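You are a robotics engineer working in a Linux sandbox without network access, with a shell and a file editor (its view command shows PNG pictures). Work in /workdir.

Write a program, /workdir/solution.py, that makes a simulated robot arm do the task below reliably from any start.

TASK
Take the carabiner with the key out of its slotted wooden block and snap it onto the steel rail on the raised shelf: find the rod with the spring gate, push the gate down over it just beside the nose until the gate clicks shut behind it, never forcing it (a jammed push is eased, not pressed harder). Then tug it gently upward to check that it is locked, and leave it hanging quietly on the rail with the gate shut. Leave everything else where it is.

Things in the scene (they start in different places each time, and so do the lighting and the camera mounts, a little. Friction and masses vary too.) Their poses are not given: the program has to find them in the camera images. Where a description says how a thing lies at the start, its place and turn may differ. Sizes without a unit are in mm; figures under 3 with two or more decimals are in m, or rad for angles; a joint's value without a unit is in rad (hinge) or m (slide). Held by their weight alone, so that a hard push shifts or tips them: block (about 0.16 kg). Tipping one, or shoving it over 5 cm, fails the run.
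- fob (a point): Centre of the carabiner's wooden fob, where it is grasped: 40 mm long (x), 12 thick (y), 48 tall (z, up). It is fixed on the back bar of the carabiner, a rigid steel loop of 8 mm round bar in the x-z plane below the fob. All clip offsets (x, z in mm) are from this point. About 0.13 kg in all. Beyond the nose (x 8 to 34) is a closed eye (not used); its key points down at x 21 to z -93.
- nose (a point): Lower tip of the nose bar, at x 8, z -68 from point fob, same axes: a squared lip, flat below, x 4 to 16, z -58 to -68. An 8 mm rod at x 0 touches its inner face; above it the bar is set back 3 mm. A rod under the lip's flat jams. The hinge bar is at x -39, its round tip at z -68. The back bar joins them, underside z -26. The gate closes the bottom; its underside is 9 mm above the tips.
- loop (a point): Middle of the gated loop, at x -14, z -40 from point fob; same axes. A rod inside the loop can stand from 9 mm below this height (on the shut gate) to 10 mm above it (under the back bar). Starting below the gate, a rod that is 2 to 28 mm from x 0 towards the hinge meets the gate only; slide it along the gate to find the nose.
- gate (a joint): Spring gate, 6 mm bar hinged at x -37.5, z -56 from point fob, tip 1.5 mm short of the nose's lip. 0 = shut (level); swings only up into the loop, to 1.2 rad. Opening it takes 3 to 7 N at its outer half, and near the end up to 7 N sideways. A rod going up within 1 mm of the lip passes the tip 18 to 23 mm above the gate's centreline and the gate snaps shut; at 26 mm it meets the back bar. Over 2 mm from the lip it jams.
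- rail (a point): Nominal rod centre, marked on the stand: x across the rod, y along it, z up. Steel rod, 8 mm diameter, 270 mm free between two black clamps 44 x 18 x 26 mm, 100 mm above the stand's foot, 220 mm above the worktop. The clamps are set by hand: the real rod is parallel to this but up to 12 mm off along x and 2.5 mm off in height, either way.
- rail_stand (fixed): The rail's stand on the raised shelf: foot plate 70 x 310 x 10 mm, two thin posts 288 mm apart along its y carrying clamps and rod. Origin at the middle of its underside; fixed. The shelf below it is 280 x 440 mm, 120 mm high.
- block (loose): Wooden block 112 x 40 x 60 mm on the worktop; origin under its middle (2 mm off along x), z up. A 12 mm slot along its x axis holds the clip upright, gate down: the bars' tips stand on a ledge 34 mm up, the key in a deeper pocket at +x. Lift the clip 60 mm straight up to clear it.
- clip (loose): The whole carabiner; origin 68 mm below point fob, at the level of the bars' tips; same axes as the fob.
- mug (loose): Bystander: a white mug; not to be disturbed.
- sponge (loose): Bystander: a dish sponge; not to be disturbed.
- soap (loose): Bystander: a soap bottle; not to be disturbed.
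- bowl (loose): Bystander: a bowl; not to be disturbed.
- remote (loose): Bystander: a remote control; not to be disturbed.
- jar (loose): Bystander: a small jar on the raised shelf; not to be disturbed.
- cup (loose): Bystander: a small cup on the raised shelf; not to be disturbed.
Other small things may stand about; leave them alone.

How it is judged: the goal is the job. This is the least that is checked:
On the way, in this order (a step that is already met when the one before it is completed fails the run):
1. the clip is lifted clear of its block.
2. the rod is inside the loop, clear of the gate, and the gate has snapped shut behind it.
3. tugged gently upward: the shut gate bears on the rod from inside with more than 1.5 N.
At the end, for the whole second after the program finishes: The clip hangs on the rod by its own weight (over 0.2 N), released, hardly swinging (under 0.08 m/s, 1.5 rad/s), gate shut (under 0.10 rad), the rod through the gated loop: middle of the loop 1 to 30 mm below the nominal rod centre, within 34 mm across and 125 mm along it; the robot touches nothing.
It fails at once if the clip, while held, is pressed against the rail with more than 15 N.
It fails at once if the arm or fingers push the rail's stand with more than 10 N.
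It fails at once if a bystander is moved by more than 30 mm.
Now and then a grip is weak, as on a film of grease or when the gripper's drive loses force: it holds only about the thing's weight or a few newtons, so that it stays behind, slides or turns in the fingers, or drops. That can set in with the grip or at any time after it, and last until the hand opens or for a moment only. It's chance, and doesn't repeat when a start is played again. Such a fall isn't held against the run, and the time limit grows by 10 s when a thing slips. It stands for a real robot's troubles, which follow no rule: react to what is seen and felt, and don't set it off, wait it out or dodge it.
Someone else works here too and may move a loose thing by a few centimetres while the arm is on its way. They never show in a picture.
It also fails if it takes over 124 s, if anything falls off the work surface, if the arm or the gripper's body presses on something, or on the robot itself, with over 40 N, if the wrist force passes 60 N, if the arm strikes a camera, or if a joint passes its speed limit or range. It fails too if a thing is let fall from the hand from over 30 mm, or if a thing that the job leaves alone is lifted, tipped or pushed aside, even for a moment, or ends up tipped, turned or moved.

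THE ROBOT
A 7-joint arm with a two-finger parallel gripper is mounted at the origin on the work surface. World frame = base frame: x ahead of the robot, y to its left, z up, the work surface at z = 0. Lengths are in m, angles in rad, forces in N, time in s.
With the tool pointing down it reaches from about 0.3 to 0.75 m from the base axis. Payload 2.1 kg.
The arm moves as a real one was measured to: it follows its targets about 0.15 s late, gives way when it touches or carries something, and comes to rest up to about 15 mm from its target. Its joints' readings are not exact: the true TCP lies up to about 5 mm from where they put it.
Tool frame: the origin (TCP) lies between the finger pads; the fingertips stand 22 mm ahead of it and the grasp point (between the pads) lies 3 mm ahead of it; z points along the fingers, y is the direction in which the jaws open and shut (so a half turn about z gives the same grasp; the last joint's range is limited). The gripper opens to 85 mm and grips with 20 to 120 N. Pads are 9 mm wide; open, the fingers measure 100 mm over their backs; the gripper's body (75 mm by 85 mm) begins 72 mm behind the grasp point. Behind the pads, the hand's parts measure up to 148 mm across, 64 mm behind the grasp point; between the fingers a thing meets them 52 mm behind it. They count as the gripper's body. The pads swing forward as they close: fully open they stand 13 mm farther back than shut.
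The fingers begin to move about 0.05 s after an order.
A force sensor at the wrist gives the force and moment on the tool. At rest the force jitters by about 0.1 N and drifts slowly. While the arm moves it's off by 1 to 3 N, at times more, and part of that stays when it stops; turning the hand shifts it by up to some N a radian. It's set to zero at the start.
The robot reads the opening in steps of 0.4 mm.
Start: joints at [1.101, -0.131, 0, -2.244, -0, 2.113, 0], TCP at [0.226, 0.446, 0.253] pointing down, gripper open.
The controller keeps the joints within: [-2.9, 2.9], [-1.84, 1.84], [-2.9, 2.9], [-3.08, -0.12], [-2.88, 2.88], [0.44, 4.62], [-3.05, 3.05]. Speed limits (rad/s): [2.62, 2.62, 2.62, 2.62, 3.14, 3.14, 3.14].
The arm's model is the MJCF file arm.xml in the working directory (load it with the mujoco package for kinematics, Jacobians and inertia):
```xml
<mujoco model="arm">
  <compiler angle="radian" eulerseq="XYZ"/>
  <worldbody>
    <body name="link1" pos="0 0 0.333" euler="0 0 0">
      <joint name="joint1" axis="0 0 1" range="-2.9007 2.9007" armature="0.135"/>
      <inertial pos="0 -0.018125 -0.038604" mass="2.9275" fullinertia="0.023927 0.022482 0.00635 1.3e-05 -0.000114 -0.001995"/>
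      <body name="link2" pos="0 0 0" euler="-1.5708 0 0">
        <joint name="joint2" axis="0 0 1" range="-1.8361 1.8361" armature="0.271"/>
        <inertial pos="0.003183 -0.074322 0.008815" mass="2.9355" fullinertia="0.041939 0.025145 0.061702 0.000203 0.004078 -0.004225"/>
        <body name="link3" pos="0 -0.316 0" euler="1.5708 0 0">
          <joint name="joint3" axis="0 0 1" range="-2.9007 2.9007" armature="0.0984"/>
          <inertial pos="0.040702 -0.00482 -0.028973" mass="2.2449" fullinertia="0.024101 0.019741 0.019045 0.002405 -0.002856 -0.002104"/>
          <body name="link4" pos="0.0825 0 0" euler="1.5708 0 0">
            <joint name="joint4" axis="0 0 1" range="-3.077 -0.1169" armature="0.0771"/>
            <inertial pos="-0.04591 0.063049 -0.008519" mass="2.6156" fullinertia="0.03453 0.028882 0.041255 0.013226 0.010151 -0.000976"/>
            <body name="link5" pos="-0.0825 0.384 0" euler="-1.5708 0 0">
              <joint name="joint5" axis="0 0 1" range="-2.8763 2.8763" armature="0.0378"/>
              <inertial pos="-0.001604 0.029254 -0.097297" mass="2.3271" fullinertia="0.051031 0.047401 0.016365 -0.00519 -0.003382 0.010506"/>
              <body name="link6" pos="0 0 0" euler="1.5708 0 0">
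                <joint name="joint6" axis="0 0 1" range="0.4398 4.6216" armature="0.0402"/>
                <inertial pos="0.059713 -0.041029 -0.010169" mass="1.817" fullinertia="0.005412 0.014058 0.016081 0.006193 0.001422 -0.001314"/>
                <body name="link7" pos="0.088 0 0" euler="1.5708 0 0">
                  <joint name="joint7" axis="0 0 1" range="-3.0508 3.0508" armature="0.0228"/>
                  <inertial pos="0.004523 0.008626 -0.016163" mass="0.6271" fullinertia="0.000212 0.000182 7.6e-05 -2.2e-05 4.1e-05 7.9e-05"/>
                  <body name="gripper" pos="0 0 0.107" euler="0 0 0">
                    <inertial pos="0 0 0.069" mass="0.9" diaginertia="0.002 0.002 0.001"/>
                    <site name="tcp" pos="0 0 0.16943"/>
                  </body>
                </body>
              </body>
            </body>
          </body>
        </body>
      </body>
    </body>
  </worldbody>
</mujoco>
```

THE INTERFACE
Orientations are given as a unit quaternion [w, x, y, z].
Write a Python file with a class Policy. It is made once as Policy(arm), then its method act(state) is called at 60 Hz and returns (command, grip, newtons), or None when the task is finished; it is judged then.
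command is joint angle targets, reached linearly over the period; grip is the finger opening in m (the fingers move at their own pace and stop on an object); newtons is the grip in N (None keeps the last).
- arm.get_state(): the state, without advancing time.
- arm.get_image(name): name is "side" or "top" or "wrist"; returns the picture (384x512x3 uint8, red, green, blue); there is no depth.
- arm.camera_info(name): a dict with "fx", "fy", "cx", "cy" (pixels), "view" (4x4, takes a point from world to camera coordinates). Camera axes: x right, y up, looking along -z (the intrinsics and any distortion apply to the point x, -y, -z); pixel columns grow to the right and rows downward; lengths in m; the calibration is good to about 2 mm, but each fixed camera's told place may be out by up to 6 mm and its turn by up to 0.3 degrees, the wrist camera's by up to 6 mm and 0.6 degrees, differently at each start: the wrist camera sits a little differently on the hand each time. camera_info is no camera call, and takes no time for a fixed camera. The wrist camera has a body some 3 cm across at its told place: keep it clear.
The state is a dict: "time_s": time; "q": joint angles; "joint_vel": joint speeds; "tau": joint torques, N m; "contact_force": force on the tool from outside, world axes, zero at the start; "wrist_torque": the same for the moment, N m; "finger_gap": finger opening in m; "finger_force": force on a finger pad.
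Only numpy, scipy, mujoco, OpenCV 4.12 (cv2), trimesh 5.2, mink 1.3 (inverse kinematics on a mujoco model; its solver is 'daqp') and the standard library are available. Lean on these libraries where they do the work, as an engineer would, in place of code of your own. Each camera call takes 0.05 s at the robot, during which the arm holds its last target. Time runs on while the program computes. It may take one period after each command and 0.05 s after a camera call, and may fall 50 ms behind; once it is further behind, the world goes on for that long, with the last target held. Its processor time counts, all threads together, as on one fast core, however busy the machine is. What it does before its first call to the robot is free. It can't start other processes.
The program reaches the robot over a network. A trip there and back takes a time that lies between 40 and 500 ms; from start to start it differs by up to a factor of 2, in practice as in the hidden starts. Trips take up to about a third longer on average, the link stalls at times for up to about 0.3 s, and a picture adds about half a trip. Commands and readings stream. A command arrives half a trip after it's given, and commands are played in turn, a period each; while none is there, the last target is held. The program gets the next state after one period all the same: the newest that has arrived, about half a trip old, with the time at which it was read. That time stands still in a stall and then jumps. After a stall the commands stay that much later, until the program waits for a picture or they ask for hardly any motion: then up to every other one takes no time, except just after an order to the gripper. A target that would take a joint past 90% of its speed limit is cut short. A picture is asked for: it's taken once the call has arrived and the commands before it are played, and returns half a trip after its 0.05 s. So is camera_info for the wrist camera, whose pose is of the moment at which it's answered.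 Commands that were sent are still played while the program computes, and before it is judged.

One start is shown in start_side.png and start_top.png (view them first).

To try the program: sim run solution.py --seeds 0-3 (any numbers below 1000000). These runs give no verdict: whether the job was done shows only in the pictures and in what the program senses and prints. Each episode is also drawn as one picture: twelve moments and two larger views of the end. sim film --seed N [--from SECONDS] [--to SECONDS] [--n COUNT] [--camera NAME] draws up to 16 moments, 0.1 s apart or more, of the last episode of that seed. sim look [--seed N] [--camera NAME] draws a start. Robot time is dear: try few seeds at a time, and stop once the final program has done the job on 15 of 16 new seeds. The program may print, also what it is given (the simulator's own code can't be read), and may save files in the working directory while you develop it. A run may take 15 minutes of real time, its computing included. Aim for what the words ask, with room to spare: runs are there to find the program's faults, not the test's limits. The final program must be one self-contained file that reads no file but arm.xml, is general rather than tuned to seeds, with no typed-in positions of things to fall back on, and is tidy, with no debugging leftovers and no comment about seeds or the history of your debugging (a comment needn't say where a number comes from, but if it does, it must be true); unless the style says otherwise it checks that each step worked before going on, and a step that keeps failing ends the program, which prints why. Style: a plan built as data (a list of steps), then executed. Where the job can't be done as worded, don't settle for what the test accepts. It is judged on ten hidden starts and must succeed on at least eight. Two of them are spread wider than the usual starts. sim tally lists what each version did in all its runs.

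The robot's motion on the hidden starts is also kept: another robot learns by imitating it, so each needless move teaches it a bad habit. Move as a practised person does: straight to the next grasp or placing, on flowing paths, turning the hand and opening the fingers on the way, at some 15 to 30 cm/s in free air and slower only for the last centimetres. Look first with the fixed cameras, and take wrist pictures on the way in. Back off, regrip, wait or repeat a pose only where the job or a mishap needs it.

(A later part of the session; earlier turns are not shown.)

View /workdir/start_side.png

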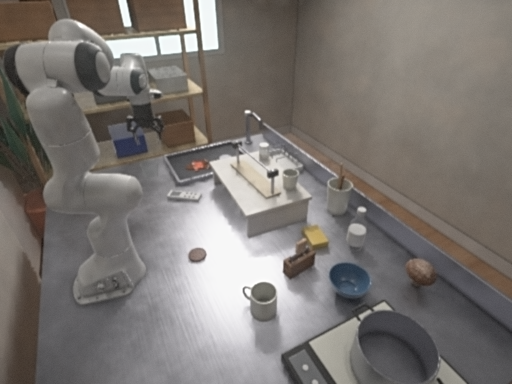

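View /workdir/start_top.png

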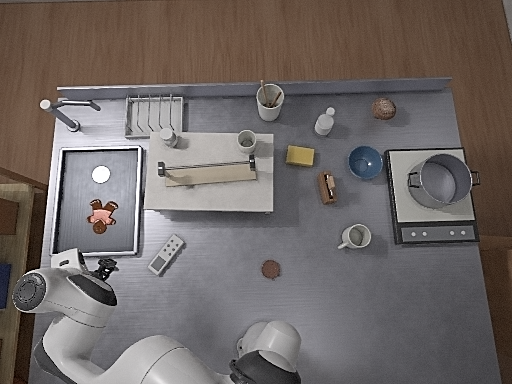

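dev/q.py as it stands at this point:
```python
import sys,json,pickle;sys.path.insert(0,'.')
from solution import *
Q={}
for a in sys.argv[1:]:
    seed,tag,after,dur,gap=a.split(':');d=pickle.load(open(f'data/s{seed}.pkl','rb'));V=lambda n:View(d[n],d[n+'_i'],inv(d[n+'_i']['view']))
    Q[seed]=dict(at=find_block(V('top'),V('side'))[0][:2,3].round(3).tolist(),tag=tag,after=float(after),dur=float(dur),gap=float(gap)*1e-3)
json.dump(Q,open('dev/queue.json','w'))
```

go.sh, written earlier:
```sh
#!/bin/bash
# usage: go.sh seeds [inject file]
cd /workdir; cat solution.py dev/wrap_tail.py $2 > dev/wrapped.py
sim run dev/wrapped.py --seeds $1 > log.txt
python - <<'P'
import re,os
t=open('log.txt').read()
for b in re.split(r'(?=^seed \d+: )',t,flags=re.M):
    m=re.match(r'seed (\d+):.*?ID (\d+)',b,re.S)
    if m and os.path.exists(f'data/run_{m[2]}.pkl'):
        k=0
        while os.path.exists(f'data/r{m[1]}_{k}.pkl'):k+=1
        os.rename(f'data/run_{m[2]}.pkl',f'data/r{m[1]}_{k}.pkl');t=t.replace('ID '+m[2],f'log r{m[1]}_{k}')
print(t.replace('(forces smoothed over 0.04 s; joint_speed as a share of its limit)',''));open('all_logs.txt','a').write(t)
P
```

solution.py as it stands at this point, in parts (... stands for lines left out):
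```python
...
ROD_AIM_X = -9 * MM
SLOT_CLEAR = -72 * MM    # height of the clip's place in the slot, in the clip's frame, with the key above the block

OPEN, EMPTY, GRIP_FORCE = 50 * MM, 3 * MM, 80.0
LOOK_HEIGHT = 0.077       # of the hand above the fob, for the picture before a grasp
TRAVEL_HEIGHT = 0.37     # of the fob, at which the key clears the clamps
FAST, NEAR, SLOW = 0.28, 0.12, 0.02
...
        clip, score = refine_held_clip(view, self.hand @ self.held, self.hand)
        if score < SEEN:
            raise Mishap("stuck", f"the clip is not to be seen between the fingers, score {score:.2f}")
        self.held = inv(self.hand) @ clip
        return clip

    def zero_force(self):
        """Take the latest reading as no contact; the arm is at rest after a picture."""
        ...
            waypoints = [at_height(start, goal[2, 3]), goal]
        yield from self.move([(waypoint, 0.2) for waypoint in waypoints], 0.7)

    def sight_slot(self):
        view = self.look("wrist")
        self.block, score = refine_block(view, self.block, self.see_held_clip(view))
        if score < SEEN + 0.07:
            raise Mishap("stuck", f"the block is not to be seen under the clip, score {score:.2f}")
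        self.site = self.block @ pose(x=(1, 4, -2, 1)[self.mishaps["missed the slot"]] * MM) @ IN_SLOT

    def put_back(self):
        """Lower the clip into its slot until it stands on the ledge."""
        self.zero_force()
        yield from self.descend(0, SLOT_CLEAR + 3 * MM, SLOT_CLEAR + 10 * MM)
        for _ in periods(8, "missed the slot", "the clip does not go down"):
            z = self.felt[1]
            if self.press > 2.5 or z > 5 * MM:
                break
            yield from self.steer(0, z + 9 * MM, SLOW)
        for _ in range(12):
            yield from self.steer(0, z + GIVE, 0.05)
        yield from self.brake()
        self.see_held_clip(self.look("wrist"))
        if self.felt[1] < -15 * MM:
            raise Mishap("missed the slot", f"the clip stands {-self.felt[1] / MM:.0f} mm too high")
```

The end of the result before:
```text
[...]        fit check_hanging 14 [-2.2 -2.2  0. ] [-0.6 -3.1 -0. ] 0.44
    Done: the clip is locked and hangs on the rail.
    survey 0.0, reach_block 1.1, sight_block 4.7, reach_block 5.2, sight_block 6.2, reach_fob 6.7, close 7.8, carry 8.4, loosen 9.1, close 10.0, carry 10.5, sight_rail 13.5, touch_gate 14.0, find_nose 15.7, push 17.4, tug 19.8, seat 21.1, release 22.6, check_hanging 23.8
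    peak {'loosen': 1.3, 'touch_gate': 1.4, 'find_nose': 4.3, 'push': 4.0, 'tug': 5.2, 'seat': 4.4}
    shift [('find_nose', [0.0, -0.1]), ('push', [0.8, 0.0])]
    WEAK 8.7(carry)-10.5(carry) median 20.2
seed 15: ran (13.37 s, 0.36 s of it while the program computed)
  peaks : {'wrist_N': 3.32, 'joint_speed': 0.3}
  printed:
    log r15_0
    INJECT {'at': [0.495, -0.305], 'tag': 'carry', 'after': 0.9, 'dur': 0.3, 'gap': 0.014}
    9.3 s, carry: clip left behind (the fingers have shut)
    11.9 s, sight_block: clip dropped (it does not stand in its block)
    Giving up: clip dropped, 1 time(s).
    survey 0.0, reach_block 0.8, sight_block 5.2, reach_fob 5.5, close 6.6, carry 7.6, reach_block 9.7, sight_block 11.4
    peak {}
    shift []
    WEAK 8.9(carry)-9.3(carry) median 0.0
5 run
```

```bash
cd /workdir; python dev/show.py r10_2 20 33; python dev/show.py pics r10_2 r15_0 r13_1
```

View /workdir/pics/w.png

View /workdir/pics/z.png

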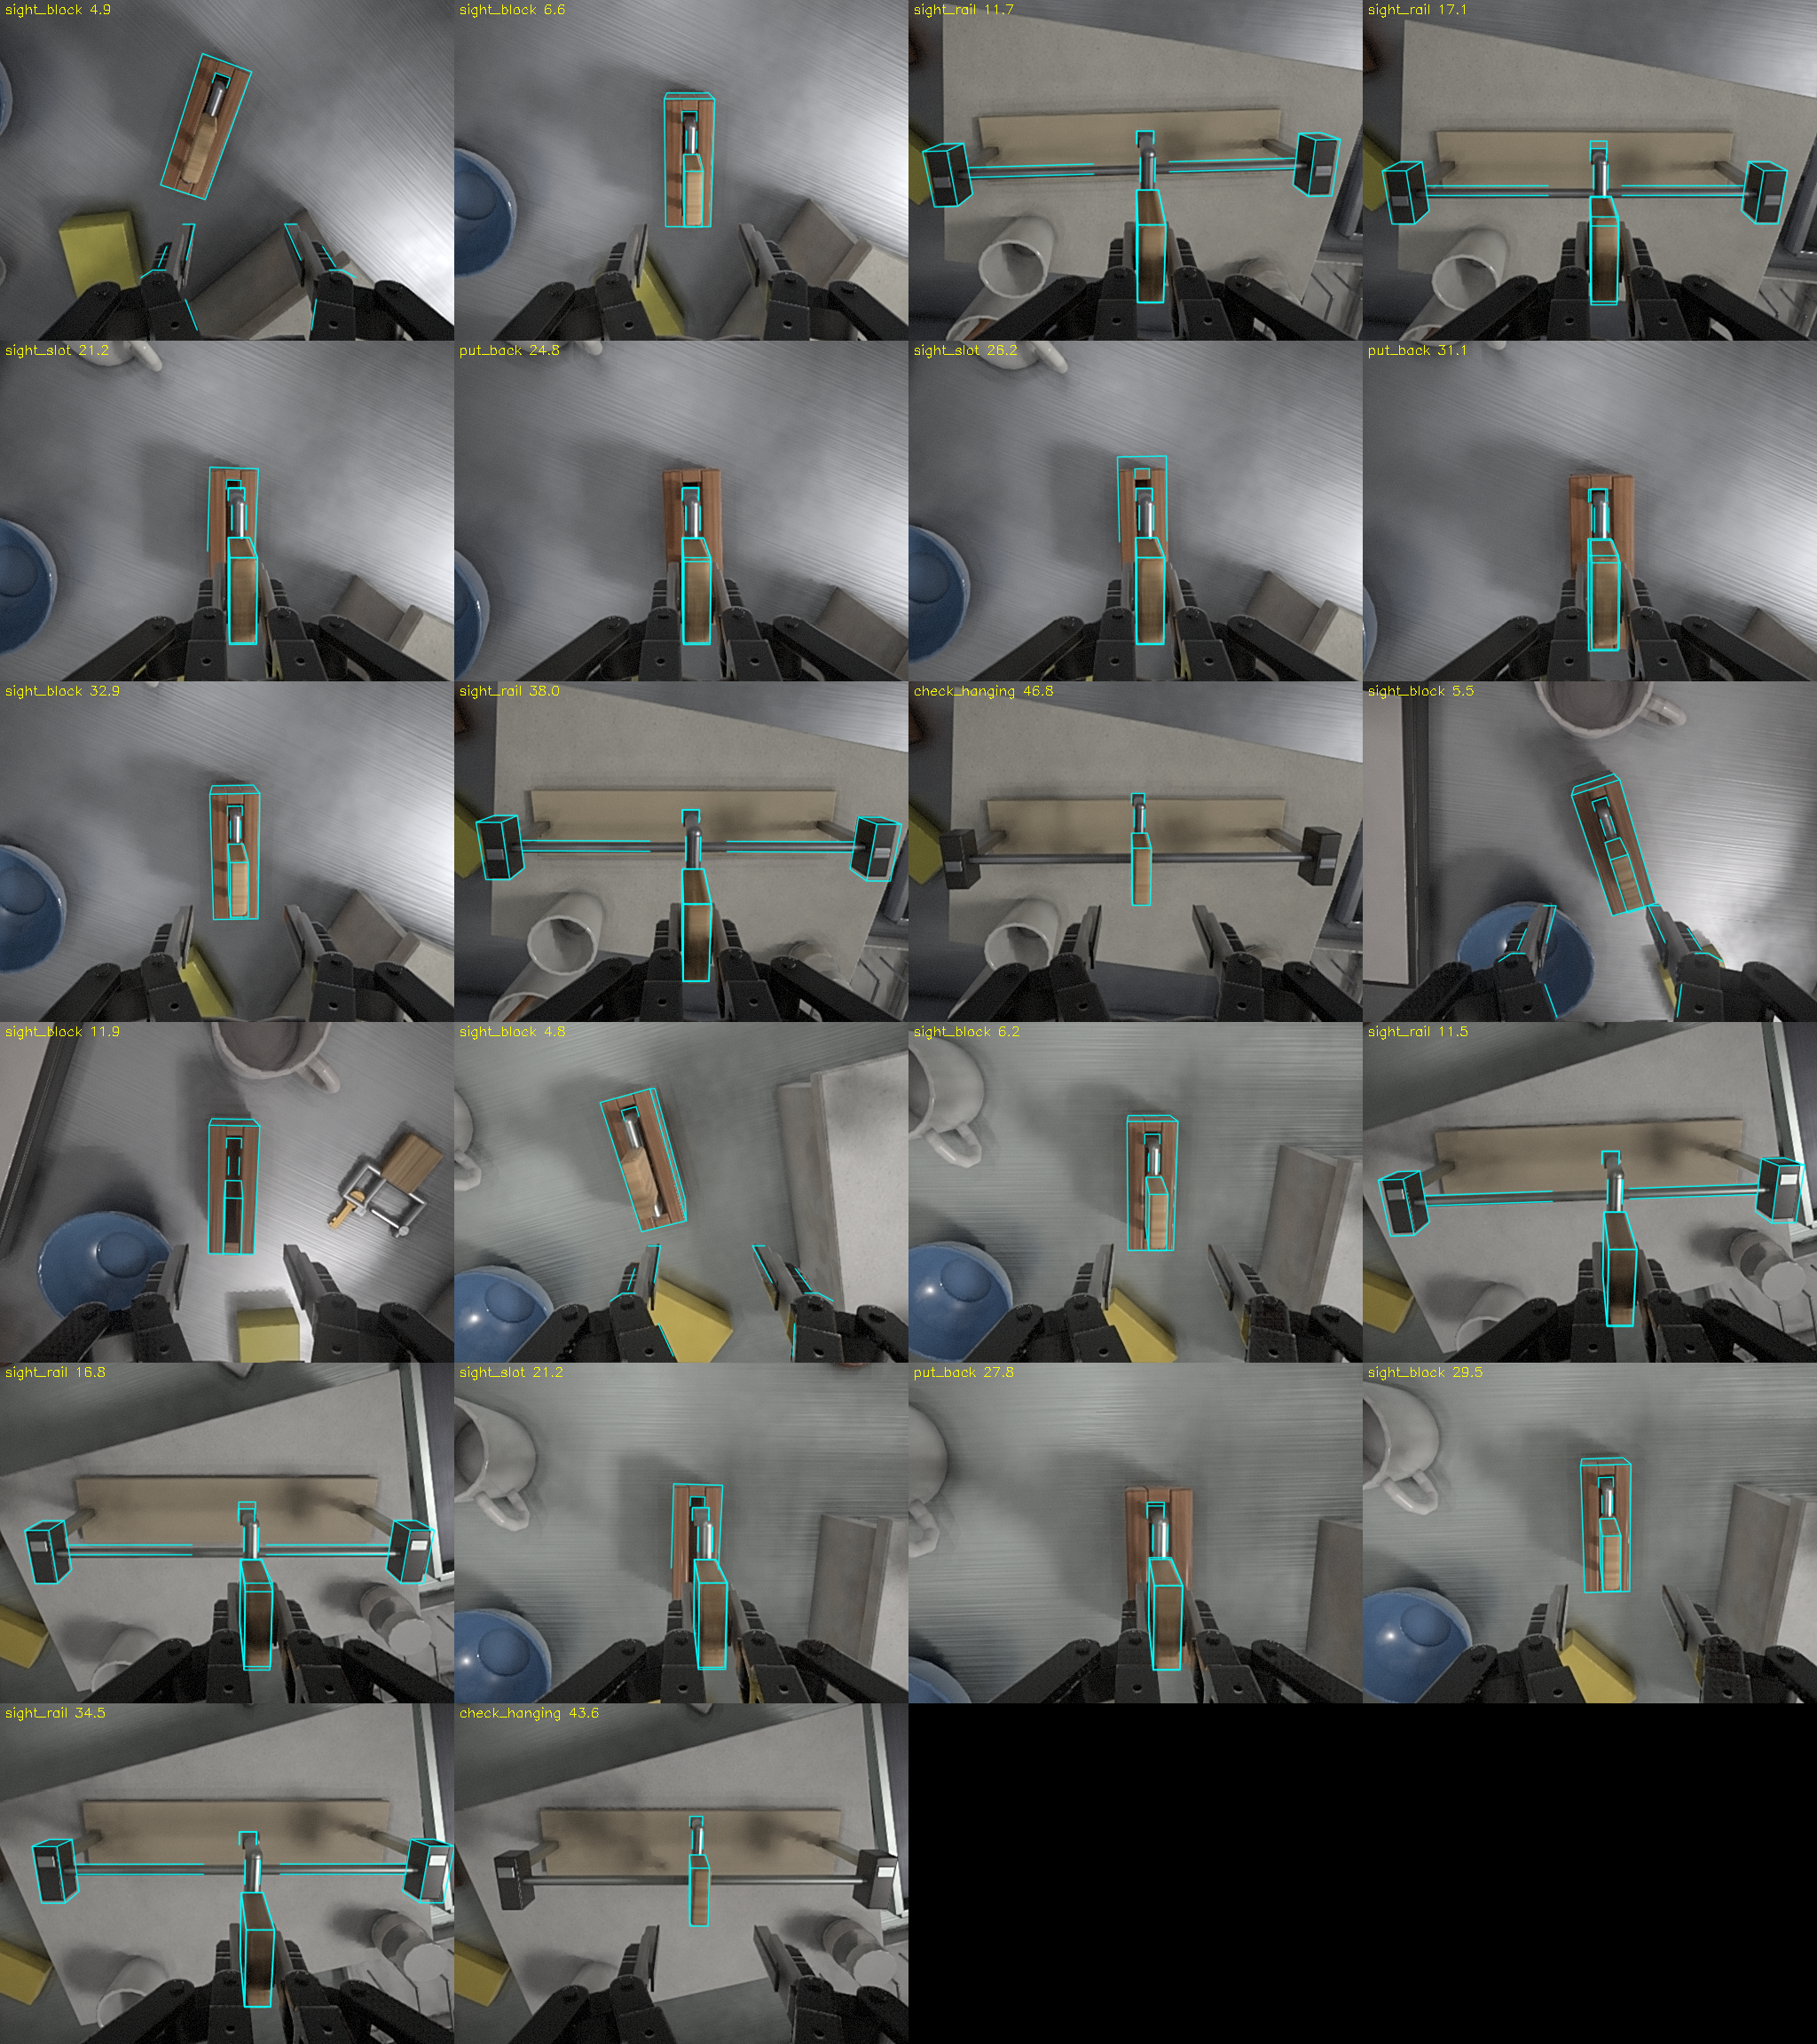

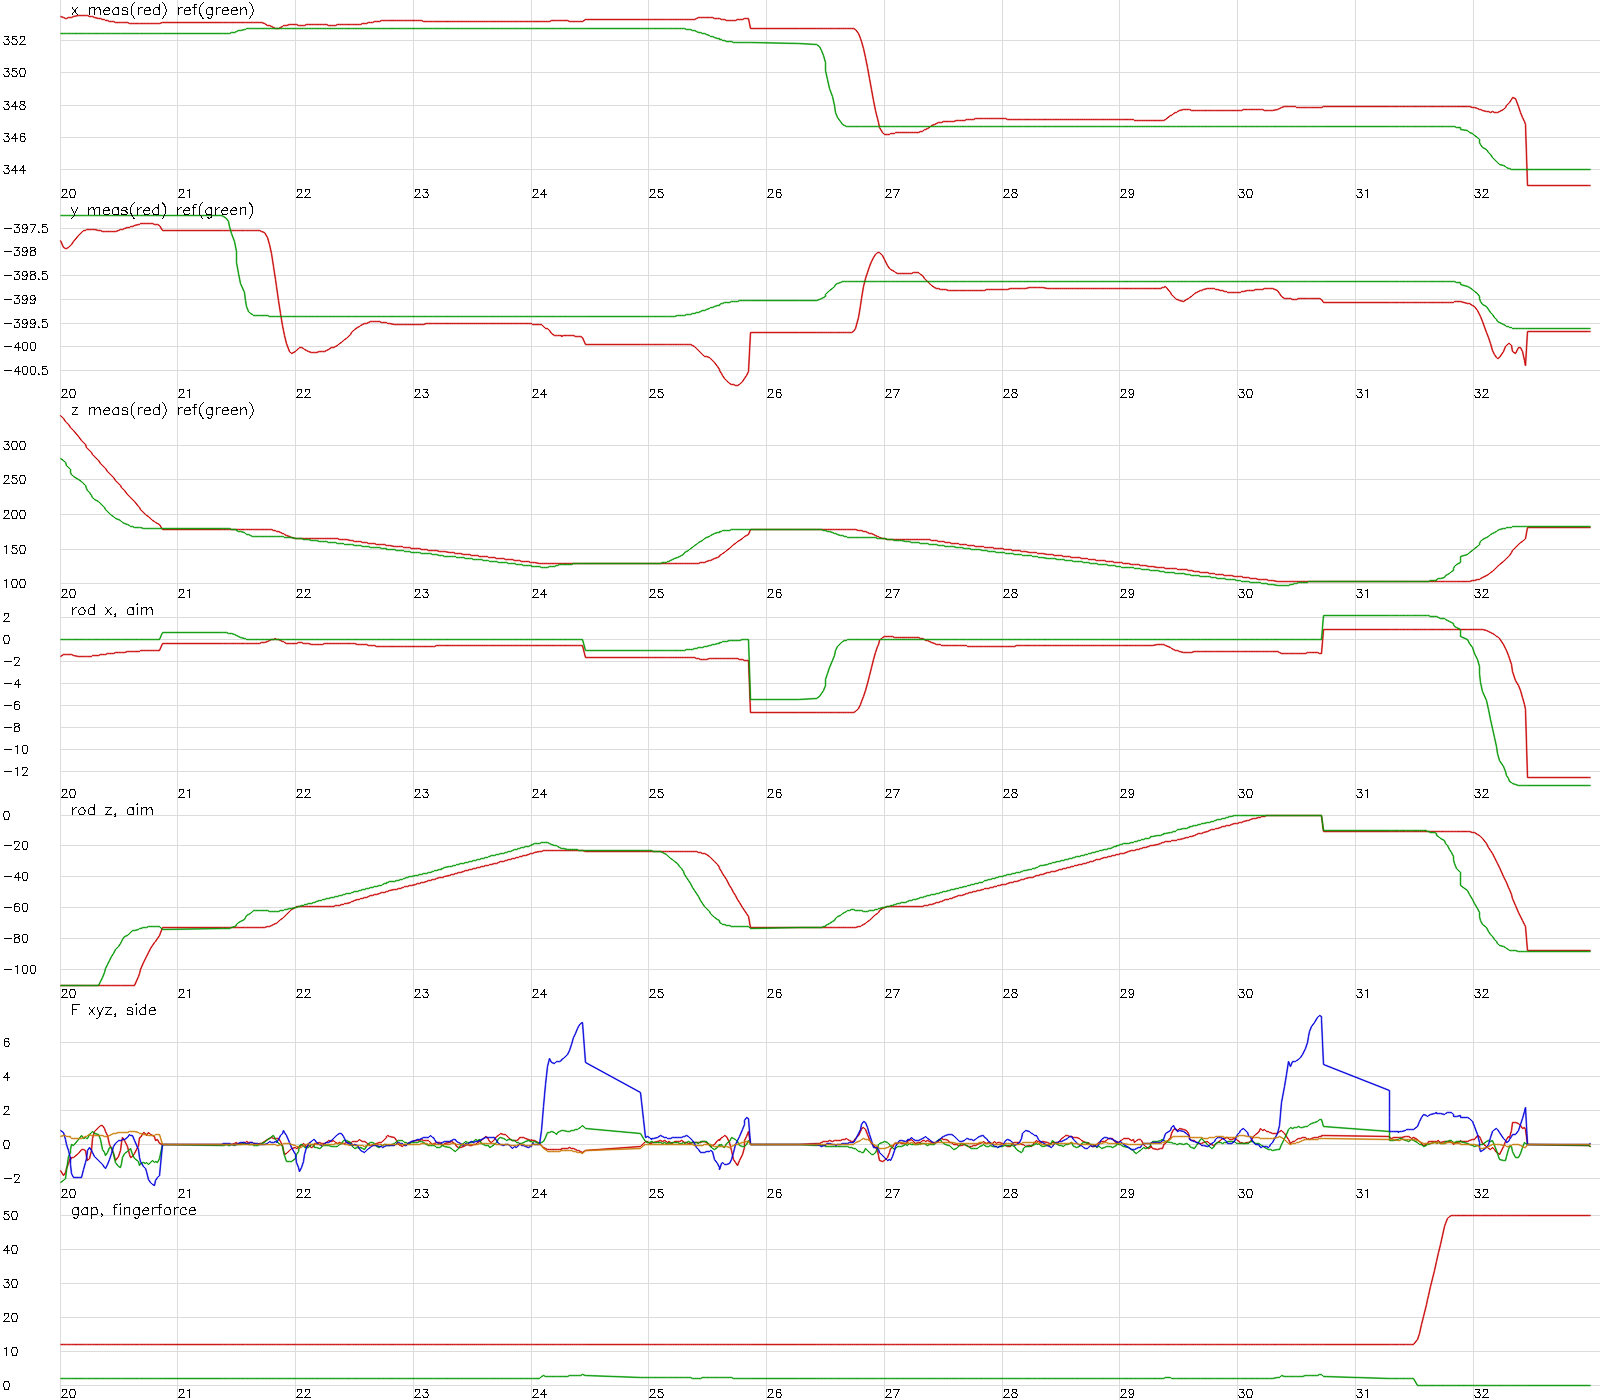

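```bash
cd /workdir; python - <<'E'
s=open('solution.py').read()
def rep(a,b):
    global s
    assert a in s,a
    s=s.replace(a,b)
a=s.index('    def sight_slot')
s=s[:a]+'''    def sight_slot(self):
        """The block as seen before the grasp is the more exact, so it is kept unless it has plainly moved."""
        view = self.look("wrist")
        block, score = refine_block(view, self.block, self.see_held_clip(view))
        if score > SEEN + 0.2 and distance(block, self.block) > 6 * MM:
            self.block = block
        x, y = SLOT_TRIES[self.mishaps["missed the slot"]]
        self.site = self.block @ pose(x * MM, y * MM) @ IN_SLOT

    def put_back(self):
        """Lower the clip into its slot until it stands on the ledge."""
        self.zero_force()
        yield from self.descend(0, SLOT_CLEAR + 3 * MM, SLOT_CLEAR + 10 * MM)
        for _ in periods(8, "missed the slot", "the clip does not go down"):
            z, landed = self.felt[1], self.press > 2.2
            if landed or z > 7 * MM:
                break
            yield from self.steer(0, z + 9 * MM, SLOW)
        for _ in range(12):
            yield from self.steer(0, z + GIVE, 0.05)
        yield from self.brake()
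        if not landed:
            self.see_held_clip(self.look("wrist"))
        if self.felt[1] < -15 * MM:
            raise Mishap("missed the slot", f"the clip stands {-self.felt[1] / MM:.0f} mm too high")
'''
rep('''        self.held = inv(self.hand) @ clip
        return clip''','''        self.held = inv(self.hand) @ clip
        self.held[1, 3] = 0   # the pads centre it
        return clip''')
rep('''
OPEN, EMPTY''','''SLOT_TRIES = [(0, 0), (-3, 0), (-1, 2), (-1, -2)]   # mm off that place, one for each try at putting the clip back

OPEN, EMPTY''')
open('solution.py','w').write(s)
E
python dev/q.py 10:find_nose:0:30:11.935 4:carry:1.8:0.1:12.3 12:push:0.3:30:11.955; sed -i 's/^    return pose(.033.*/    return p,s/' dev/inj.py; dev/go.sh 4,10,12 dev/inj.py | grep -v drawn| grep -v "fit sight_block"; cat solution.py
```

```text
seed 4: ran (38.04 s, 0.83 s of it while the program computed)
  peaks : {'wrist_N': 8.26, 'joint_speed': 0.29}
  printed:
    log r4_2
    INJECT {'at': [0.5, -0.2], 'tag': 'carry', 'after': 1.8, 'dur': 0.1, 'gap': 0.0123}
       fit sight_rail 26 [-0.2  0.6 -2.6] [0.  0.  0.3] 0.42
       fit sight_rail 14 [-2.6  0.4  0.1] [0. 1. 0.] 0.23
       fit sight_rail 14 [  0.6   1.2 -31.7] [-0.  -0.1  0. ] 0.46
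    10.8 s, sight_rail: poor grip (slid by -32 mm and turned by -0.00 rad)
       fit sight_slot 14 [-0.5  0.9  0.6] [-0.   0.5  0. ] 0.50
       fit sight_slot 14 [ -0.7   0.7 -28.6] [ 0.   0.1 -0. ] 0.50
       fit sight_slot 9 [4.4 2.7 0. ] [0.  0.  4.2] 0.53
       fit sight_rail 26 [-1.8  1.4 -2.9] [0.  0.  0.1] 0.46
       fit sight_rail 14 [0.3 1.1 0.4] [-0.  -0.4 -0. ] 0.47
       fit sight_rail 14 [0.4 1.2 0.2] [-0.  -0.6 -0. ] 0.47
       fit check_hanging 14 [-0.7  0.1  0. ] [-0.4 -2.  -0. ] 0.50
    Done: the clip is locked and hangs on the rail.
    survey 0.0, reach_block 1.1, sight_block 4.9, reach_fob 5.5, close 6.6, carry 7.3, sight_rail 10.4, carry_back 10.8, sight_slot 14.6, put_back 15.1, release 19.9, sight_block 20.8, reach_fob 21.4, close 22.4, carry 23.0, sight_rail 26.1, touch_gate 26.6, find_nose 28.3, push 29.7, tug 31.8, seat 33.1, release 34.7, check_hanging 35.9
    peak {'carry_back': 2.6, 'put_back': 9.1, 'touch_gate': 1.6, 'find_nose': 4.7, 'push': 4.1, 'tug': 4.7, 'seat': 4.0}
    shift [('find_nose', [0.0, -3.2]), ('push', [1.1, 0.0])]
    WEAK 9.4(carry)-9.6(carry) median 5.6
seed 10: ran (42.13 s, 1.23 s of it while the program computed)
  peaks : {'wrist_N': 5.81, 'joint_speed': 0.29}
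  printed:
    log r10_3
    INJECT {'at': [0.48, -0.21], 'tag': 'find_nose', 'after': 0.0, 'dur': 30.0, 'gap': 0.011935000000000001}
       fit sight_rail 26 [-1.1  1.4 -1.1] [ 0.   0.  -0.2] 0.49
       fit sight_rail 14 [ 1.6  0.7 -0.5] [-0.  -0.3 -0. ] 0.55
       fit sight_rail 14 [ 2.3  0.8 -2.4] [ 0.   0.2 -0. ] 0.55
    13.8 s, find_nose: missed the gate (the nose was not felt where it should be)
       fit sight_rail 26 [-1.6  1.7 -2.9] [0.  0.  0.5] 0.46
       fit sight_rail 14 [ 3.6  1.1 -2. ] [ 0.  -3.5 -0. ] 0.47
       fit sight_rail 14 [ 4.5  1.  -2.7] [ 0.  -9.3  0. ] 0.57
    15.3 s, sight_rail: poor grip (1 failed tries, 2 N on the pads)
       fit sight_slot 14 [-0.3  1.4  1.3] [0.  0.7 0. ] 0.59
       fit sight_slot 14 [2.  1.2 2.3] [-0.  -9.8  0. ] 0.60
       fit sight_slot 6 [3.4 2.9 0. ] [0.  0.  3.8] 0.71
       fit sight_rail 26 [-0.   2.9 -0.9] [ 0.   0.  -0.5] 0.50
       fit sight_rail 14 [3.2 1.  0.6] [-0.  -0.1  0. ] 0.54
       fit sight_rail 14 [ 3.7  1.  -0.3] [-0.   0.1 -0. ] 0.55
       fit check_hanging 14 [-1.9 -0.   0. ] [-0.9 -1.3 -0. ] 0.57
    Done: the clip is locked and hangs on the rail.
    survey 0.0, reach_block 0.8, sight_block 4.7, reach_fob 5.1, close 6.2, carry 6.8, sight_rail 9.8, touch_gate 10.3, find_nose 11.8, rise 14.0, sight_rail 14.8, carry_back 15.3, sight_slot 19.1, put_back 19.6, release 24.2, sight_block 25.4, reach_fob 25.7, close 26.8, carry 27.5, sight_rail 30.5, touch_gate 31.0, find_nose 32.6, push 34.2, tug 36.4, seat 37.7, release 39.0, check_hanging 40.2
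    peak {'touch_gate': 1.8, 'find_nose': 4.0, 'rise': 2.4, 'carry_back': 2.1, 'put_back': 7.3, 'push': 3.9, 'tug': 5.5, 'seat': 4.5}
    shift [('find_nose', [0.0, -0.0]), ('find_nose', [-0.0, -0.9]), ('push', [1.3, 0.0])]
    WEAK 12.1(find_nose)-24.1(put_back) median 2.2
seed 12: ran (28.11 s, 0.58 s of it while the program computed)
  peaks : {'wrist_N': 5.77, 'joint_speed': 0.28}
  printed:
    log r12_1
    INJECT {'at': [0.535, -0.15], 'tag': 'push', 'after': 0.3, 'dur': 30.0, 'gap': 0.011955}
       fit sight_rail 26 [0.1 1.5 5.8] [ 0.   0.  -0.7] 0.48
       fit sight_rail 14 [-0.5 -0.9 -1.1] [ 0.   1.8 -0. ] 0.54
       fit sight_rail 14 [ 0.2 -0.9 -2.8] [-0.   2.3 -0. ] 0.54
    17.2 s, tug: not locked (the tug met too little resistance)
       fit inspect 14 [-4.7 -2.3 -3.6] [ 0.  -2.3  0. ] 0.43
       fit inspect 14 [  0.2  -1.2 -20.8] [0. 2. 0.] 0.57
    18.2 s, inspect: slipped on the rail (the rod is inside the loop)
       fit check_hanging 14 [-1.8 -3.9  0. ] [-0.3 -0.1 -0. ] 0.56
    21.2 s, check_hanging: lock not tested (the clip hangs on the rail)
       fit check_hanging 14 [ 0.9 -3.1  0. ] [-1.6 -2.9 -0. ] 0.51
    Done: the clip is locked and hangs on the rail.
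    survey 0.0, reach_block 0.8, sight_block 4.5, reach_fob 5.0, close 6.1, carry 6.6, sight_rail 9.6, touch_gate 9.9, find_nose 11.8, push 13.2, tug 15.3, ease_off 17.2, inspect 17.9, seat 18.2, release 19.8, check_hanging 20.8, reach_fob 21.2, close 22.2, tug 22.8, seat 24.1, release 25.1, check_hanging 26.3
    peak {'touch_gate': 2.3, 'find_nose': 4.3, 'push': 4.3, 'tug': 4.7, 'ease_off': 1.2, 'seat': 4.5}
    shift [('find_nose', [0.0, -4.6]), ('push', [0.0, 0.0])]
    WEAK 13.8(push)-19.7(seat) median 1.1
3 run

"""Take the carabiner out of its block, snap it onto the rail, tug it and leave it hanging.

The job is the list PLAN. Each step is a generator that moves the hand's reference pose once per
control period and raises Mishap if it did not work; REMEDIES lists the steps that follow each mishap.

Frames: `clip` has its origin at the fob's centre (x towards the nose, z up), `block` under the block's
middle, `rail` at the middle of the rod (x across it, z up). Lengths of parts are in mm, all else is SI.
"""
import itertools
from collections import Counter, deque
from functools import cached_property

import cv2
import mink
import mujoco
import numpy as np
from numpy.linalg import inv, norm
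from scipy.ndimage import convolve1d
from scipy.optimize import differential_evolution
from scipy.spatial.transform import Rotation

cv2.setNumThreads(1)

PLAN = ["survey", "reach_block", "sight_block", "reach_fob", "close", "carry", "sight_rail", "touch_gate",
        "find_nose", "push", "tug", "seat", "release", "check_hanging"]


def plan_from(step):
    return PLAN[PLAN.index(step):]


REGRIP_IN_BLOCK = ["carry_back", "sight_slot", "put_back", "release"] + plan_from("sight_block")

# Mishap: (how often it may happen before the program gives up, the steps that follow it).
REMEDIES = {
    "block not seen": (1, ["clear_view"] + PLAN),
    "block moved": (3, plan_from("reach_block")),
    "grasp failed": (3, ["release"] + plan_from("sight_block")),
    "weak grip": (3, ["loosen"] + plan_from("close")),
    "clip left behind": (3, plan_from("reach_block")),
    "missed the gate": (4, ["rise"] + plan_from("sight_rail")),
    "not locked": (4, ["ease_off", "inspect", "rise"] + plan_from("sight_rail")),
    "poor grip": (3, REGRIP_IN_BLOCK),
    "missed the slot": (3, REGRIP_IN_BLOCK),
    "slipped on the rail": (3, plan_from("seat")),
    "let go on the rail": (2, plan_from("release")),
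    "lock not tested": (3, ["reach_fob", "close"] + plan_from("tug")),
    "rail not seen": (0, []),
    "clip dropped": (0, []),
    "stuck": (0, []),
}

DT = 1 / 60
MM = 1e-3

# The parts, in mm.
BLOCK = (112, 40, 60)
FOB = (40, 12, 48)
FOB_IN_BLOCK = (2, 0, 102)
FOB_SPOT, BAR_SPOT = (-20, 0, 12), (-30, 0, -18)   # on the fob and on the back bar, facing the wrist camera
FOOT_PLATE, PLATE_HEIGHT = (70, 310), 130
CLAMP, CLAMP_Y, CLAMP_Z = (44, 18, 26), 144, 3.5
ROD_HEIGHT, BAR_RADIUS = 220, 4

# Heights of the rod's centre in the clip's frame; beside the nose's lip its x is 0.
ROD_CLEAR = -105 * MM
ROD_UNDER_GATE = -63 * MM
ROD_ON_GATE = -49 * MM
ROD_PAST_GATE = -38 * MM
ROD_AT_BACK = -30 * MM
ROD_AIM_X = -9 * MM
SLOT_CLEAR = -72 * MM    # height of the clip's place in the slot, in the clip's frame, with the key above the block
SLOT_TRIES = [(0, 0), (-3, 0), (-1, 2), (-1, -2)]   # mm off that place, one for each try at putting the clip back

OPEN, EMPTY, GRIP_FORCE = 50 * MM, 3 * MM, 80.0
LOOK_HEIGHT = 0.077       # of the hand above the fob, for the picture before a grasp
TRAVEL_HEIGHT = 0.37     # of the fob, at which the key clears the clamps
FAST, NEAR, SLOW = 0.28, 0.12, 0.02
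GIVE = 1.1 * MM          # how far the arm yields vertically, per newton
SEEN = 0.33              # least score of a model that counts as found in a picture
WOODEN = 0.06            # least redness of wood against steel


class Mishap(Exception):
    """A step did not work: Mishap(key of REMEDIES, what was seen or felt)."""


def periods(seconds, kind, detail):
    """Count control periods for a step's loop; running out of them is a mishap."""
    yield from range(round(seconds / DT))
    raise Mishap(kind, detail)


# ---------------------------------------------------------------- geometry

def pose(x=0.0, y=0.0, z=0.0, roll=0.0, pitch=0.0, yaw=0.0):
    """A 4x4 transform; arrays of arguments give a stack of transforms."""
    values = np.stack(np.broadcast_arrays(x, y, z, roll, pitch, yaw), -1).astype(float)
    T = np.zeros(values.shape[:-1] + (4, 4))
    T[..., :3, :3] = Rotation.from_euler("xyz", values[..., 3:]).as_matrix()
    T[..., :3, 3] = values[..., :3]
    T[..., 3, 3] = 1
    return T


def at_height(T, z):
    return pose(z=z - T[2, 3]) @ T


def heading(T):
    return np.arctan2(T[1, 0], T[0, 0])


def distance(A, B):
    return norm(A[:3, 3] - B[:3, 3])


GRASP = pose(z=6 * MM, roll=np.pi)   # the hand in the clip's frame
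IN_SLOT = pose(*np.multiply(FOB_IN_BLOCK, MM))               # the clip in the block's frame
HANGING = pose(-3 * MM, 0, -ROD_AT_BACK)                      # the clip in the rod's frame, hanging level
ROLLED_OVER = pose(pitch=1.3) @ pose(31 * MM, 0, -ROD_AT_BACK)   # and hanging by its hinge corner


def box_edges(centre, size, eye):
    """The edges of an axis-aligned box (mm) that can be seen from `eye` (m, in the same frame)."""
    centre, half = np.array(centre) * MM, np.array(size) * MM / 2
    edges = []
    for along, side_a, side_b in itertools.product(range(3), (-1, 1), (-1, 1)):
        a, b = (along + 1) % 3, (along + 2) % 3
        if side_a * (eye[a] - centre[a]) > half[a] or side_b * (eye[b] - centre[b]) > half[b]:
            ends = np.zeros((2, 3))
            ends[:, along], ends[:, a], ends[:, b] = (-1, 1), side_a, side_b
            edges.append(centre + ends * half)
    return edges


def bar_edges(start, end, eye):
    """The two outline edges of a round 8 mm bar (ends in mm) as seen from `eye`."""
    ends = np.array([start, end]) * MM
    side = np.cross(ends[1] - ends[0], eye - ends[0])
    side *= BAR_RADIUS * MM / norm(side)
    return [ends + side, ends - side]


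def fob_edges(eye):
    """The fob, less its rounded corners and what the back bar hides, and the back bar beside it."""
    return box_edges((-0.25, 0, 1.75), (39.5, 12, 43.5), eye) + bar_edges((-38, 0, -22), (-24, 0, -22), eye)


def clip_edges(eye):
    """The same and the square knuckle of the hinge, which shows once the clip is out of its slot."""
    knuckle = np.array([(-37, -5.5, -61), (-45.5, -5.5, -61), (-45.5, 5.5, -61), (-37, 5.5, -61)]) * MM
    return fob_edges(eye) + [knuckle[k:k + 2] for k in range(3)]


# Spots (x, y, z, is wood) along the clip's top, either side of where the fob begins and ends.
CLIP_SPOTS = np.array([(x, y, z, wood) for y in (-1.5, 1.5) for x, z, wood in (
    (-34, -18, 0), (-25, -18, 0), (-22, -18, 0), (-20, -15, 1), (-20, -8, 1), (-20, 10, 1),
    (0, 24, 1), (14, 24, 1), (17.5, 24, 1), (21, 24, 0), (24, 24, 0))])


def finger_edges():
    """Outlines of both fingers in the hand's frame, at the opening OPEN."""
    one = np.array([[(-2, 25, 17), (-2, 32, 17)], [(-2, 25, 17), (-2, 26, -20)],
                    [(-12, 33.5, -25), (-12, 34.2, -41)], [(-12, 21.8, -60), (-12, 16.8, -74)],
                    [(-12, 31, -43), (-12, 36, -43)], [(-12, 36, -43), (-12, 39.5, -48)]]) * MM
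    return np.concatenate([one, one * (1, -1, 1)])


# ---------------------------------------------------------------- vision

class View:
    """One picture with its camera model, split into log brightness and two log colour ratios."""

    def __init__(self, rgb, info, camera):
        self.camera = camera
        self.lens = np.array([[info["fx"], 0, info["cx"]], [0, info["fy"], info["cy"]], [0, 0, 1]]) * (1, -1, -1)
        log = np.log(cv2.GaussianBlur(rgb.astype(np.float32), (0, 0), 0.7) + 8)
        self.bright = log.mean(2)
        self.red, self.yellow = log[..., 0] - log[..., 1], log[..., 1] - log[..., 2]
        worktop = (slice(100, 300, 4), slice(100, 400, 4))
        self.red -= np.median(self.red[worktop])
        self.yellow -= np.median(self.yellow[worktop])
        self.slopes = {}

    @property
    def matrix(self):
        return self.lens @ inv(self.camera)[:3]

    @cached_property
    def wood(self):
        """The redness of the pixels whose hue could be wood's, zero for the others."""
        return np.minimum(self.red, 2 * self.yellow).clip(0) * np.clip((2 * self.red + 0.15 - self.yellow) / 0.1, 0, 1)

    @cached_property
    def brown(self):
        return np.clip(self.wood / 0.15, 0, 1)

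    def eye(self, frame):
        return (inv(frame) @ self.camera)[:3, 3]

    def project(self, points, frame):
        h = np.c_[points, np.ones(len(points))] @ (self.matrix @ frame).T
        return h[:, :2] / h[:, 2:]

    def level(self, layer, z, grid):
        """A layer of the picture laid onto the level plane at height z."""
        plane = np.array([[grid.cell, 0, grid.corner[0]], [0, grid.cell, grid.corner[1]], [0, 0, z], [0, 0, 1]])
        return cv2.warpPerspective(layer, self.matrix @ plane, grid.size, borderMode=cv2.BORDER_REPLICATE,
                                   flags=cv2.INTER_LINEAR | cv2.WARP_INVERSE_MAP)

    def wood_at(self, point, frame):
        """How wood-coloured the picture is at a point (mm) of a model."""
        return cv2.getRectSubPix(self.wood, (5, 5), tuple(self.project(np.array([point]) * MM, frame)[0])).mean()

    def outline(self, centre, size, frame):
        """The outline of a box (mm), in pixels."""
        corners = np.array(list(itertools.product((-0.5, 0.5), repeat=3))) * size + centre
        return cv2.convexHull(self.project(corners * MM, frame).astype(np.float32))[:, 0]

    def likeness(self, boxes, frame):
        """Correlation of the picture's redness with (centre, size, redness) boxes, allowing a small shift."""
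        outlines = [self.outline(centre, size, frame) for centre, size, _ in boxes]
        low, high = np.vstack(outlines).min(0).astype(int) - 6, np.vstack(outlines).max(0).astype(int) + 6
        drawn = np.zeros((high - low)[::-1] * 4, np.float32)
        for outline, (_, _, redness) in zip(outlines, boxes):
            cv2.fillConvexPoly(drawn, ((outline - low) * 4).astype(np.int32), redness)
        drawn = cv2.resize(drawn, tuple(high - low), interpolation=cv2.INTER_AREA)
        patch = cv2.getRectSubPix(self.wood, tuple(high - low + 14), tuple((low + high - 1) / 2))
        return max(cv2.matchTemplate(patch, drawn, cv2.TM_CCOEFF_NORMED).max(), 0)

    def edge_score(self, edges, frames, blur):
        """For each frame, 0 to 1: how plainly the picture shows a model's edges when it is put there."""
< truncated lines 302-627 >
...           raise Mishap("clip left behind", "the fingers have shut")
        raise Mishap("clip dropped", "the fingers have shut; a clip that lies flat is not picked up")

    # ------------------------------------------------------------ moving

    def move(self, waypoints, blend=0.5, until=lambda: False):
        for self.reference in smooth_path(self.reference, waypoints, blend):
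            yield
            self.check_grip()
            if until():
                return

    def pause(self, seconds, until=lambda: False):
        for _ in range(round(seconds / DT)):
            if until():
                return
            yield

    def brake(self):
        while norm(self.velocity) > 0.002:
            self.reference = pose(*self.velocity * 0.8 * DT) @ self.reference
            yield

    def steer(self, x, z, speed):
        """One period of moving the reference towards having the site at (x, z) in the clip's frame.

        Callers aim only a few mm beyond what is felt. That limits the stretch of the arm's spring,
        and so the force, however late the readings come.
        """
        dx, dz = np.clip((self.aimed - (x, z)) / 0.08, -speed, speed)
        velocity = self.velocity + 0.3 * (self.site[:3, :3] @ (dx, 0, dz) - self.velocity)
        self.reference = pose(*velocity * DT) @ self.reference
        yield
        self.check_grip()

    def descend(self, x, start, near):
        """Line up at height `start`, come down to `near` and leave the hand creeping on."""
        if self.aimed[1] > near - 5 * MM:
            yield from self.move([(self.hand_at(x, start), NEAR)], 0.3)
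        path = [(self.hand_at(x, start), NEAR), (self.hand_at(x, near), 0.08), (self.hand_at(x, near + 0.01), SLOW)]
        yield from self.move(path, 0.3, until=lambda: self.aimed[1] > near or self.press > 5)

    def draw_up(self, height):
        """Come up gently until the rod is at `height` (True) or the shut gate holds the clip back (False)."""
        for _ in periods(6, "stuck", "the clip does not come back up"):
            z = self.felt[1]
            if z < height or self.press < -2.8:
                return z < height
            yield from self.steer(-2 * MM, z - 6 * MM, SLOW)

    # ------------------------------------------------------------ the steps of the plan

    def survey(self):
        if self.mount is None:
            self.wrist_info = self.arm.camera_info("wrist")
            self.mount = inv(self.wrist_info["view"] @ self.hand)
        top, side = self.look("top"), self.look("side")
        if self.rail is None:
            self.rail, score = find_rail(top)
            if score < 0.04:
                raise Mishap("rail not seen", f"score {score:.2f} from above")
        self.block, score = find_block(top, side)
        if score < SEEN:
            raise Mishap("block not seen", f"score {score:.2f} from the fixed cameras")

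    def reach_block(self):
        """Over the shelf to above the fob, turning the hand and setting the fingers on the way."""
        self.opening = OPEN
        start, goal = self.reference, pose(z=LOOK_HEIGHT) @ self.block @ IN_SLOT @ GRASP
        waypoints = [goal]
        if norm(start[:2, 3] - goal[:2, 3]) > 0.12:
            x, y = 0.75 * start[:2, 3] + 0.25 * goal[:2, 3]
            risen = pose(x, y, 0.31, roll=np.pi, yaw=0.75 * heading(start) + 0.25 * heading(goal))
            waypoints = [risen, at_height(goal, 0.29), goal]
        yield from self.move([(waypoint, FAST) for waypoint in waypoints], 0.7)

    def sight_block(self):
        view = self.look("wrist")
        if not self.centred:
            fingers, _ = view.fit(finger_edges(), self.hand, x=6 * MM, y=8 * MM, z=6 * MM)
            self.mount = pose(y=-(inv(self.hand) @ fingers)[1, 3]) @ self.mount
            view.camera, self.centred = self.hand @ self.mount, True
        expected = self.block
        self.block, score = refine_block(view, expected)
        if score < SEEN:
            raise Mishap("block not seen", f"score {score:.2f} from the wrist")
        if distance(expected, self.block) > 0.04:
            raise Mishap("block moved", f"by {distance(expected, self.block) / MM:.0f} mm")
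        guess = self.block @ IN_SLOT
        self.clip, _ = view.fit(fob_edges(view.eye(guess)), guess, 20, x=7 * MM, y=7 * MM, roll=0.12)
        if not stands_upright(view, self.clip):
            raise Mishap("clip dropped", "it does not stand in its block")
        self.clip[:3, :3] = self.block[:3, :3]

    def reach_fob(self):
        goal = self.clip @ GRASP
        self.zero_force()
        yield from self.move([(pose(z=0.052) @ goal, 0.15), (pose(z=0.02) @ goal, 0.15), (goal, 0.07)], 0.35,
                             until=lambda: self.press > 6)
        if self.press > 6:
            raise Mishap("let go on the rail" if self.pushed else "grasp failed", "the fingers met something")

    def close(self):
        self.opening = 0.0
        yield from self.pause(1.3, until=lambda: self.state["finger_force"] > GRIP_FORCE / 2
                              or self.state["finger_gap"] < EMPTY)
        if not 7 * MM < self.state["finger_gap"] < 16 * MM:
            raise Mishap("let go on the rail" if self.pushed else "grasp failed",
                         f"the fingers stopped at {self.state['finger_gap'] / MM:.0f} mm")
        self.held, self.holding, self.tries = inv(GRASP), True, 0
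        self.tare = self.tare - (0, 0, Servo.CLIP_WEIGHT, 0, 0, 0)

    def carry(self):
        """Straight up out of the slot, then in an arc over the nearer clamp to just above the rod."""
        self.site = self.rail
        start, goal = self.reference, self.hand_at(ROD_AIM_X, ROD_CLEAR)
        way = goal[:2, 3] - start[:2, 3]
        top = pose(*way * max(1 - (CLAMP_Y * MM + 0.12) / norm(way), 0)) @ at_height(start, TRAVEL_HEIGHT)
        path = [(pose(z=0.02) @ start, NEAR), (pose(z=0.07) @ start, 0.2), (pose(z=0.16) @ start, FAST), (top, FAST),
                (at_height(goal, TRAVEL_HEIGHT), FAST), (goal, 0.2)]
        yield from self.move(path, 0.7, until=lambda: self.grip_weak and distance(self.reference, start) < 0.03)
        if distance(self.reference, start) < 0.03:
            raise Mishap("weak grip", f"{self.state['finger_force']:.0f} N on the pads")

    def sight_rail(self):
        """Find the rod and the clip in one picture, so that the camera's errors cancel."""
        view = self.look("wrist")
        self.rail, score = refine_rail(view, self.rail)
        if score < SEEN:
            raise Mishap("rail not seen", f"score {score:.2f} from the wrist")
        clip = self.see_held_clip(view)
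        self.site = self.rail @ pose(y=np.clip((inv(self.rail) @ clip)[1, 3], -0.03, 0.03))
        slip = GRASP @ self.held
        if not -0.02 < slip[2, 3] < 0.007 or abs(slip[0, 2]) > 0.4:
            raise Mishap("poor grip", f"slid by {slip[2, 3] / MM:.0f} mm and turned by {slip[0, 2]:.2f} rad")
        if self.tries >= (1 if self.grip_weak else 2):
            raise Mishap("poor grip", f"{self.tries} failed tries, {self.state['finger_force']:.0f} N on the pads")
        self.tries += 1

    def touch_gate(self):
        """Lower the clip until the gate rests on the rod."""
        near = ROD_UNDER_GATE - 11 * MM
        self.zero_force()
        yield from self.descend(ROD_AIM_X, ROD_CLEAR + 3 * MM, near)
        for _ in periods(4, "missed the gate", "the hand does not get down to the rod"):
            z = self.felt[1]
            if self.press > (1.8 if z > near else 4):
                break
            if z > ROD_UNDER_GATE + 10 * MM:
                raise Mishap("missed the gate", "nothing felt where the rod should be")
            yield from self.steer(ROD_AIM_X, max(near, z) + 8 * MM, SLOW)
        if z < near:
            raise Mishap("missed the gate", "the clip met something too soon")
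        self.site = self.site @ pose(z=ROD_UNDER_GATE - z)

    def find_nose(self):
        """Slide the gate along the rod, pressing lightly, until the nose's lip stops it."""
        for _ in periods(4, "missed the gate", "the gate does not slide along the rod"):
            x = self.felt[0]
            if x > ROD_AIM_X and self.side_press > 1.0 + 0.2 * self.press:
                break
            if x > 6 * MM:
                raise Mishap("missed the gate", "the nose was not felt where it should be")
            yield from self.steer(x + 8 * MM, ROD_UNDER_GATE + 2.5 * GIVE, 0.015)
        self.site = self.site @ pose(x=-x)

    def push(self):
        """Push the gate down over the rod, leaning on the nose, until it clicks shut and the force falls."""
        self.pushed = True
        for _ in periods(5, "not locked", "no click"):
            z, press = self.felt[1], self.press
            if z > ROD_PAST_GATE and press < 2:
                return
            if press > 8:
                raise Mishap("not locked", f"the push jammed at {press:.0f} N")
            lead = min(max(press, 2) * GIVE + 6 * MM, 10 * MM)
            yield from self.steer(6 * MM, min(z + lead, ROD_AT_BACK - 3 * MM + press * GIVE), 0.016)

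    def tug(self):
        """Pull up until the shut gate bears on the rod."""
        firm = 0
        for _ in periods(5, "not locked", "the tug makes no headway"):
            z = self.felt[1]
            firm = firm + 1 if self.press < -2.8 and z < ROD_ON_GATE + 5 * MM else 0
            if firm > 8:
                self.site, self.tested = self.site @ pose(z=ROD_ON_GATE - z), True
                return
            if z < ROD_ON_GATE - 8 * MM:
                raise Mishap("not locked", "the tug met too little resistance")
            yield from self.steer(0, min(z, ROD_ON_GATE) - 4.5 * GIVE, 0.025)

    def seat(self):
        """Hand the weight to the rod, in the corner between nose and back bar, where the clip balances."""
        for _ in periods(4, "not locked", "the back bar did not come to rest on the rod"):
            z, press = self.felt[1], self.press
            if z > ROD_AT_BACK + 6 * MM or press > (0.9 if z > ROD_AT_BACK - 5 * MM else 3.5):
                break
            yield from self.steer(7 * MM, min(max(z, ROD_AT_BACK) + 2 * GIVE, z + 10 * MM), 0.04)
        if z < ROD_AT_BACK - 12 * MM:
            raise Mishap("not locked", "something other than the back bar is on the rod")
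        yield from self.brake()

    def release(self):
        self.opening, self.holding = OPEN, False
        clip = self.site @ HANGING if self.pushed else self.block @ IN_SLOT
        yield from self.pause(0.25)
        clear = at_height(self.reference, max(self.reference[2, 3], clip[2, 3] + 0.05))
        yield from self.move([(clear, 0.18), (pose(z=LOOK_HEIGHT) @ clip @ GRASP, 0.18)])

    def check_hanging(self):
        view = self.look("wrist")
        guess = self.site @ HANGING
        self.clip, _ = view.fit(clip_edges(view.eye(guess)), guess, 20, x=8 * MM, y=10 * MM, roll=0.2, pitch=0.2)
        if stands_upright(view, self.clip):
            if not self.tested:
                self.clip[:3, :3] = self.site[:3, :3]
                self.site = self.clip @ inv(HANGING)
                raise Mishap("lock not tested", "the clip hangs on the rail")
            return
        guess = self.site @ ROLLED_OVER
        self.clip, _ = view.fit(fob_edges(view.eye(guess)), guess, 30, x=10 * MM, y=15 * MM, z=10 * MM, pitch=0.4)
        if view.wood_at(FOB_SPOT, self.clip) < WOODEN:
            raise Mishap("clip dropped", "it is not to be seen on the rail")
        if not self.tested:
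            raise Mishap("stuck", "the clip hangs with its fob to one side, so its lock cannot be tested")
        yield from self.pause(1.5)   # having rolled over, it swings for about a second

    # ------------------------------------------------------------ the steps after a mishap

    def clear_view(self):
        """Go back to where the arm started, out of the fixed cameras' way."""
        if distance(self.reference, self.home) > 0.1:
            yield from self.move([(at_height(T, TRAVEL_HEIGHT), FAST) for T in (self.reference, self.home)], 0.7)

    def loosen(self):
        """Stand the clip on its ledge again and open the fingers a little."""
        yield from self.move([(self.clip @ GRASP, 0.06)], 0.3)
        self.opening, self.holding = OPEN / 2, False
        yield from self.pause(1.3, until=lambda: self.state["finger_gap"] > 0.4 * OPEN)

    def ease_off(self):
        yield from self.draw_up(ROD_UNDER_GATE)
        yield from self.brake()

    def inspect(self):
        """See on which side of the gate the rod is."""
        self.site = self.rail @ pose(y=(inv(self.rail) @ self.site)[1, 3])
        self.see_held_clip(self.look("wrist"))
        if self.felt[1] > ROD_ON_GATE - 9 * MM:
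            raise Mishap("slipped on the rail", "the rod is inside the loop")

    def rise(self):
        if self.pushed and not (yield from self.draw_up(ROD_UNDER_GATE - 6 * MM)):
            self.site = self.site @ pose(z=ROD_ON_GATE - self.felt[1])
            raise Mishap("slipped on the rail", "the gate holds the rod after all")
        self.pushed = False
        yield from self.move([(at_height(self.reference, self.hand_at(0, ROD_CLEAR)[2, 3]), 0.08)], 0.3)

    def carry_back(self):
        self.site = self.block @ IN_SLOT
        start, goal = self.reference, self.hand_at(0, SLOT_CLEAR)
        if norm(start[:2, 3] - goal[:2, 3]) > 0.05:
            waypoints = [at_height(start, TRAVEL_HEIGHT + 0.01), at_height(goal, TRAVEL_HEIGHT + 0.01), goal]
        else:
            waypoints = [at_height(start, goal[2, 3]), goal]
        yield from self.move([(waypoint, 0.2) for waypoint in waypoints], 0.7)

    def sight_slot(self):
        """The block as seen before the grasp is the more exact, so it is kept unless it has plainly moved."""
        view = self.look("wrist")
        block, score = refine_block(view, self.block, self.see_held_clip(view))
        if score > SEEN + 0.2 and distance(block, self.block) > 6 * MM:
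            self.block = block
        x, y = SLOT_TRIES[self.mishaps["missed the slot"]]
        self.site = self.block @ pose(x * MM, y * MM) @ IN_SLOT

    def put_back(self):
        """Lower the clip into its slot until it stands on the ledge."""
        self.zero_force()
        yield from self.descend(0, SLOT_CLEAR + 3 * MM, SLOT_CLEAR + 10 * MM)
        for _ in periods(8, "missed the slot", "the clip does not go down"):
            z, landed = self.felt[1], self.press > 2.2
            if landed or z > 7 * MM:
                break
            yield from self.steer(0, z + 9 * MM, SLOW)
        for _ in range(12):
            yield from self.steer(0, z + GIVE, 0.05)
        yield from self.brake()
        if not landed:
            self.see_held_clip(self.look("wrist"))
        if self.felt[1] < -15 * MM:
            raise Mishap("missed the slot", f"the clip stands {-self.felt[1] / MM:.0f} mm too high")
```

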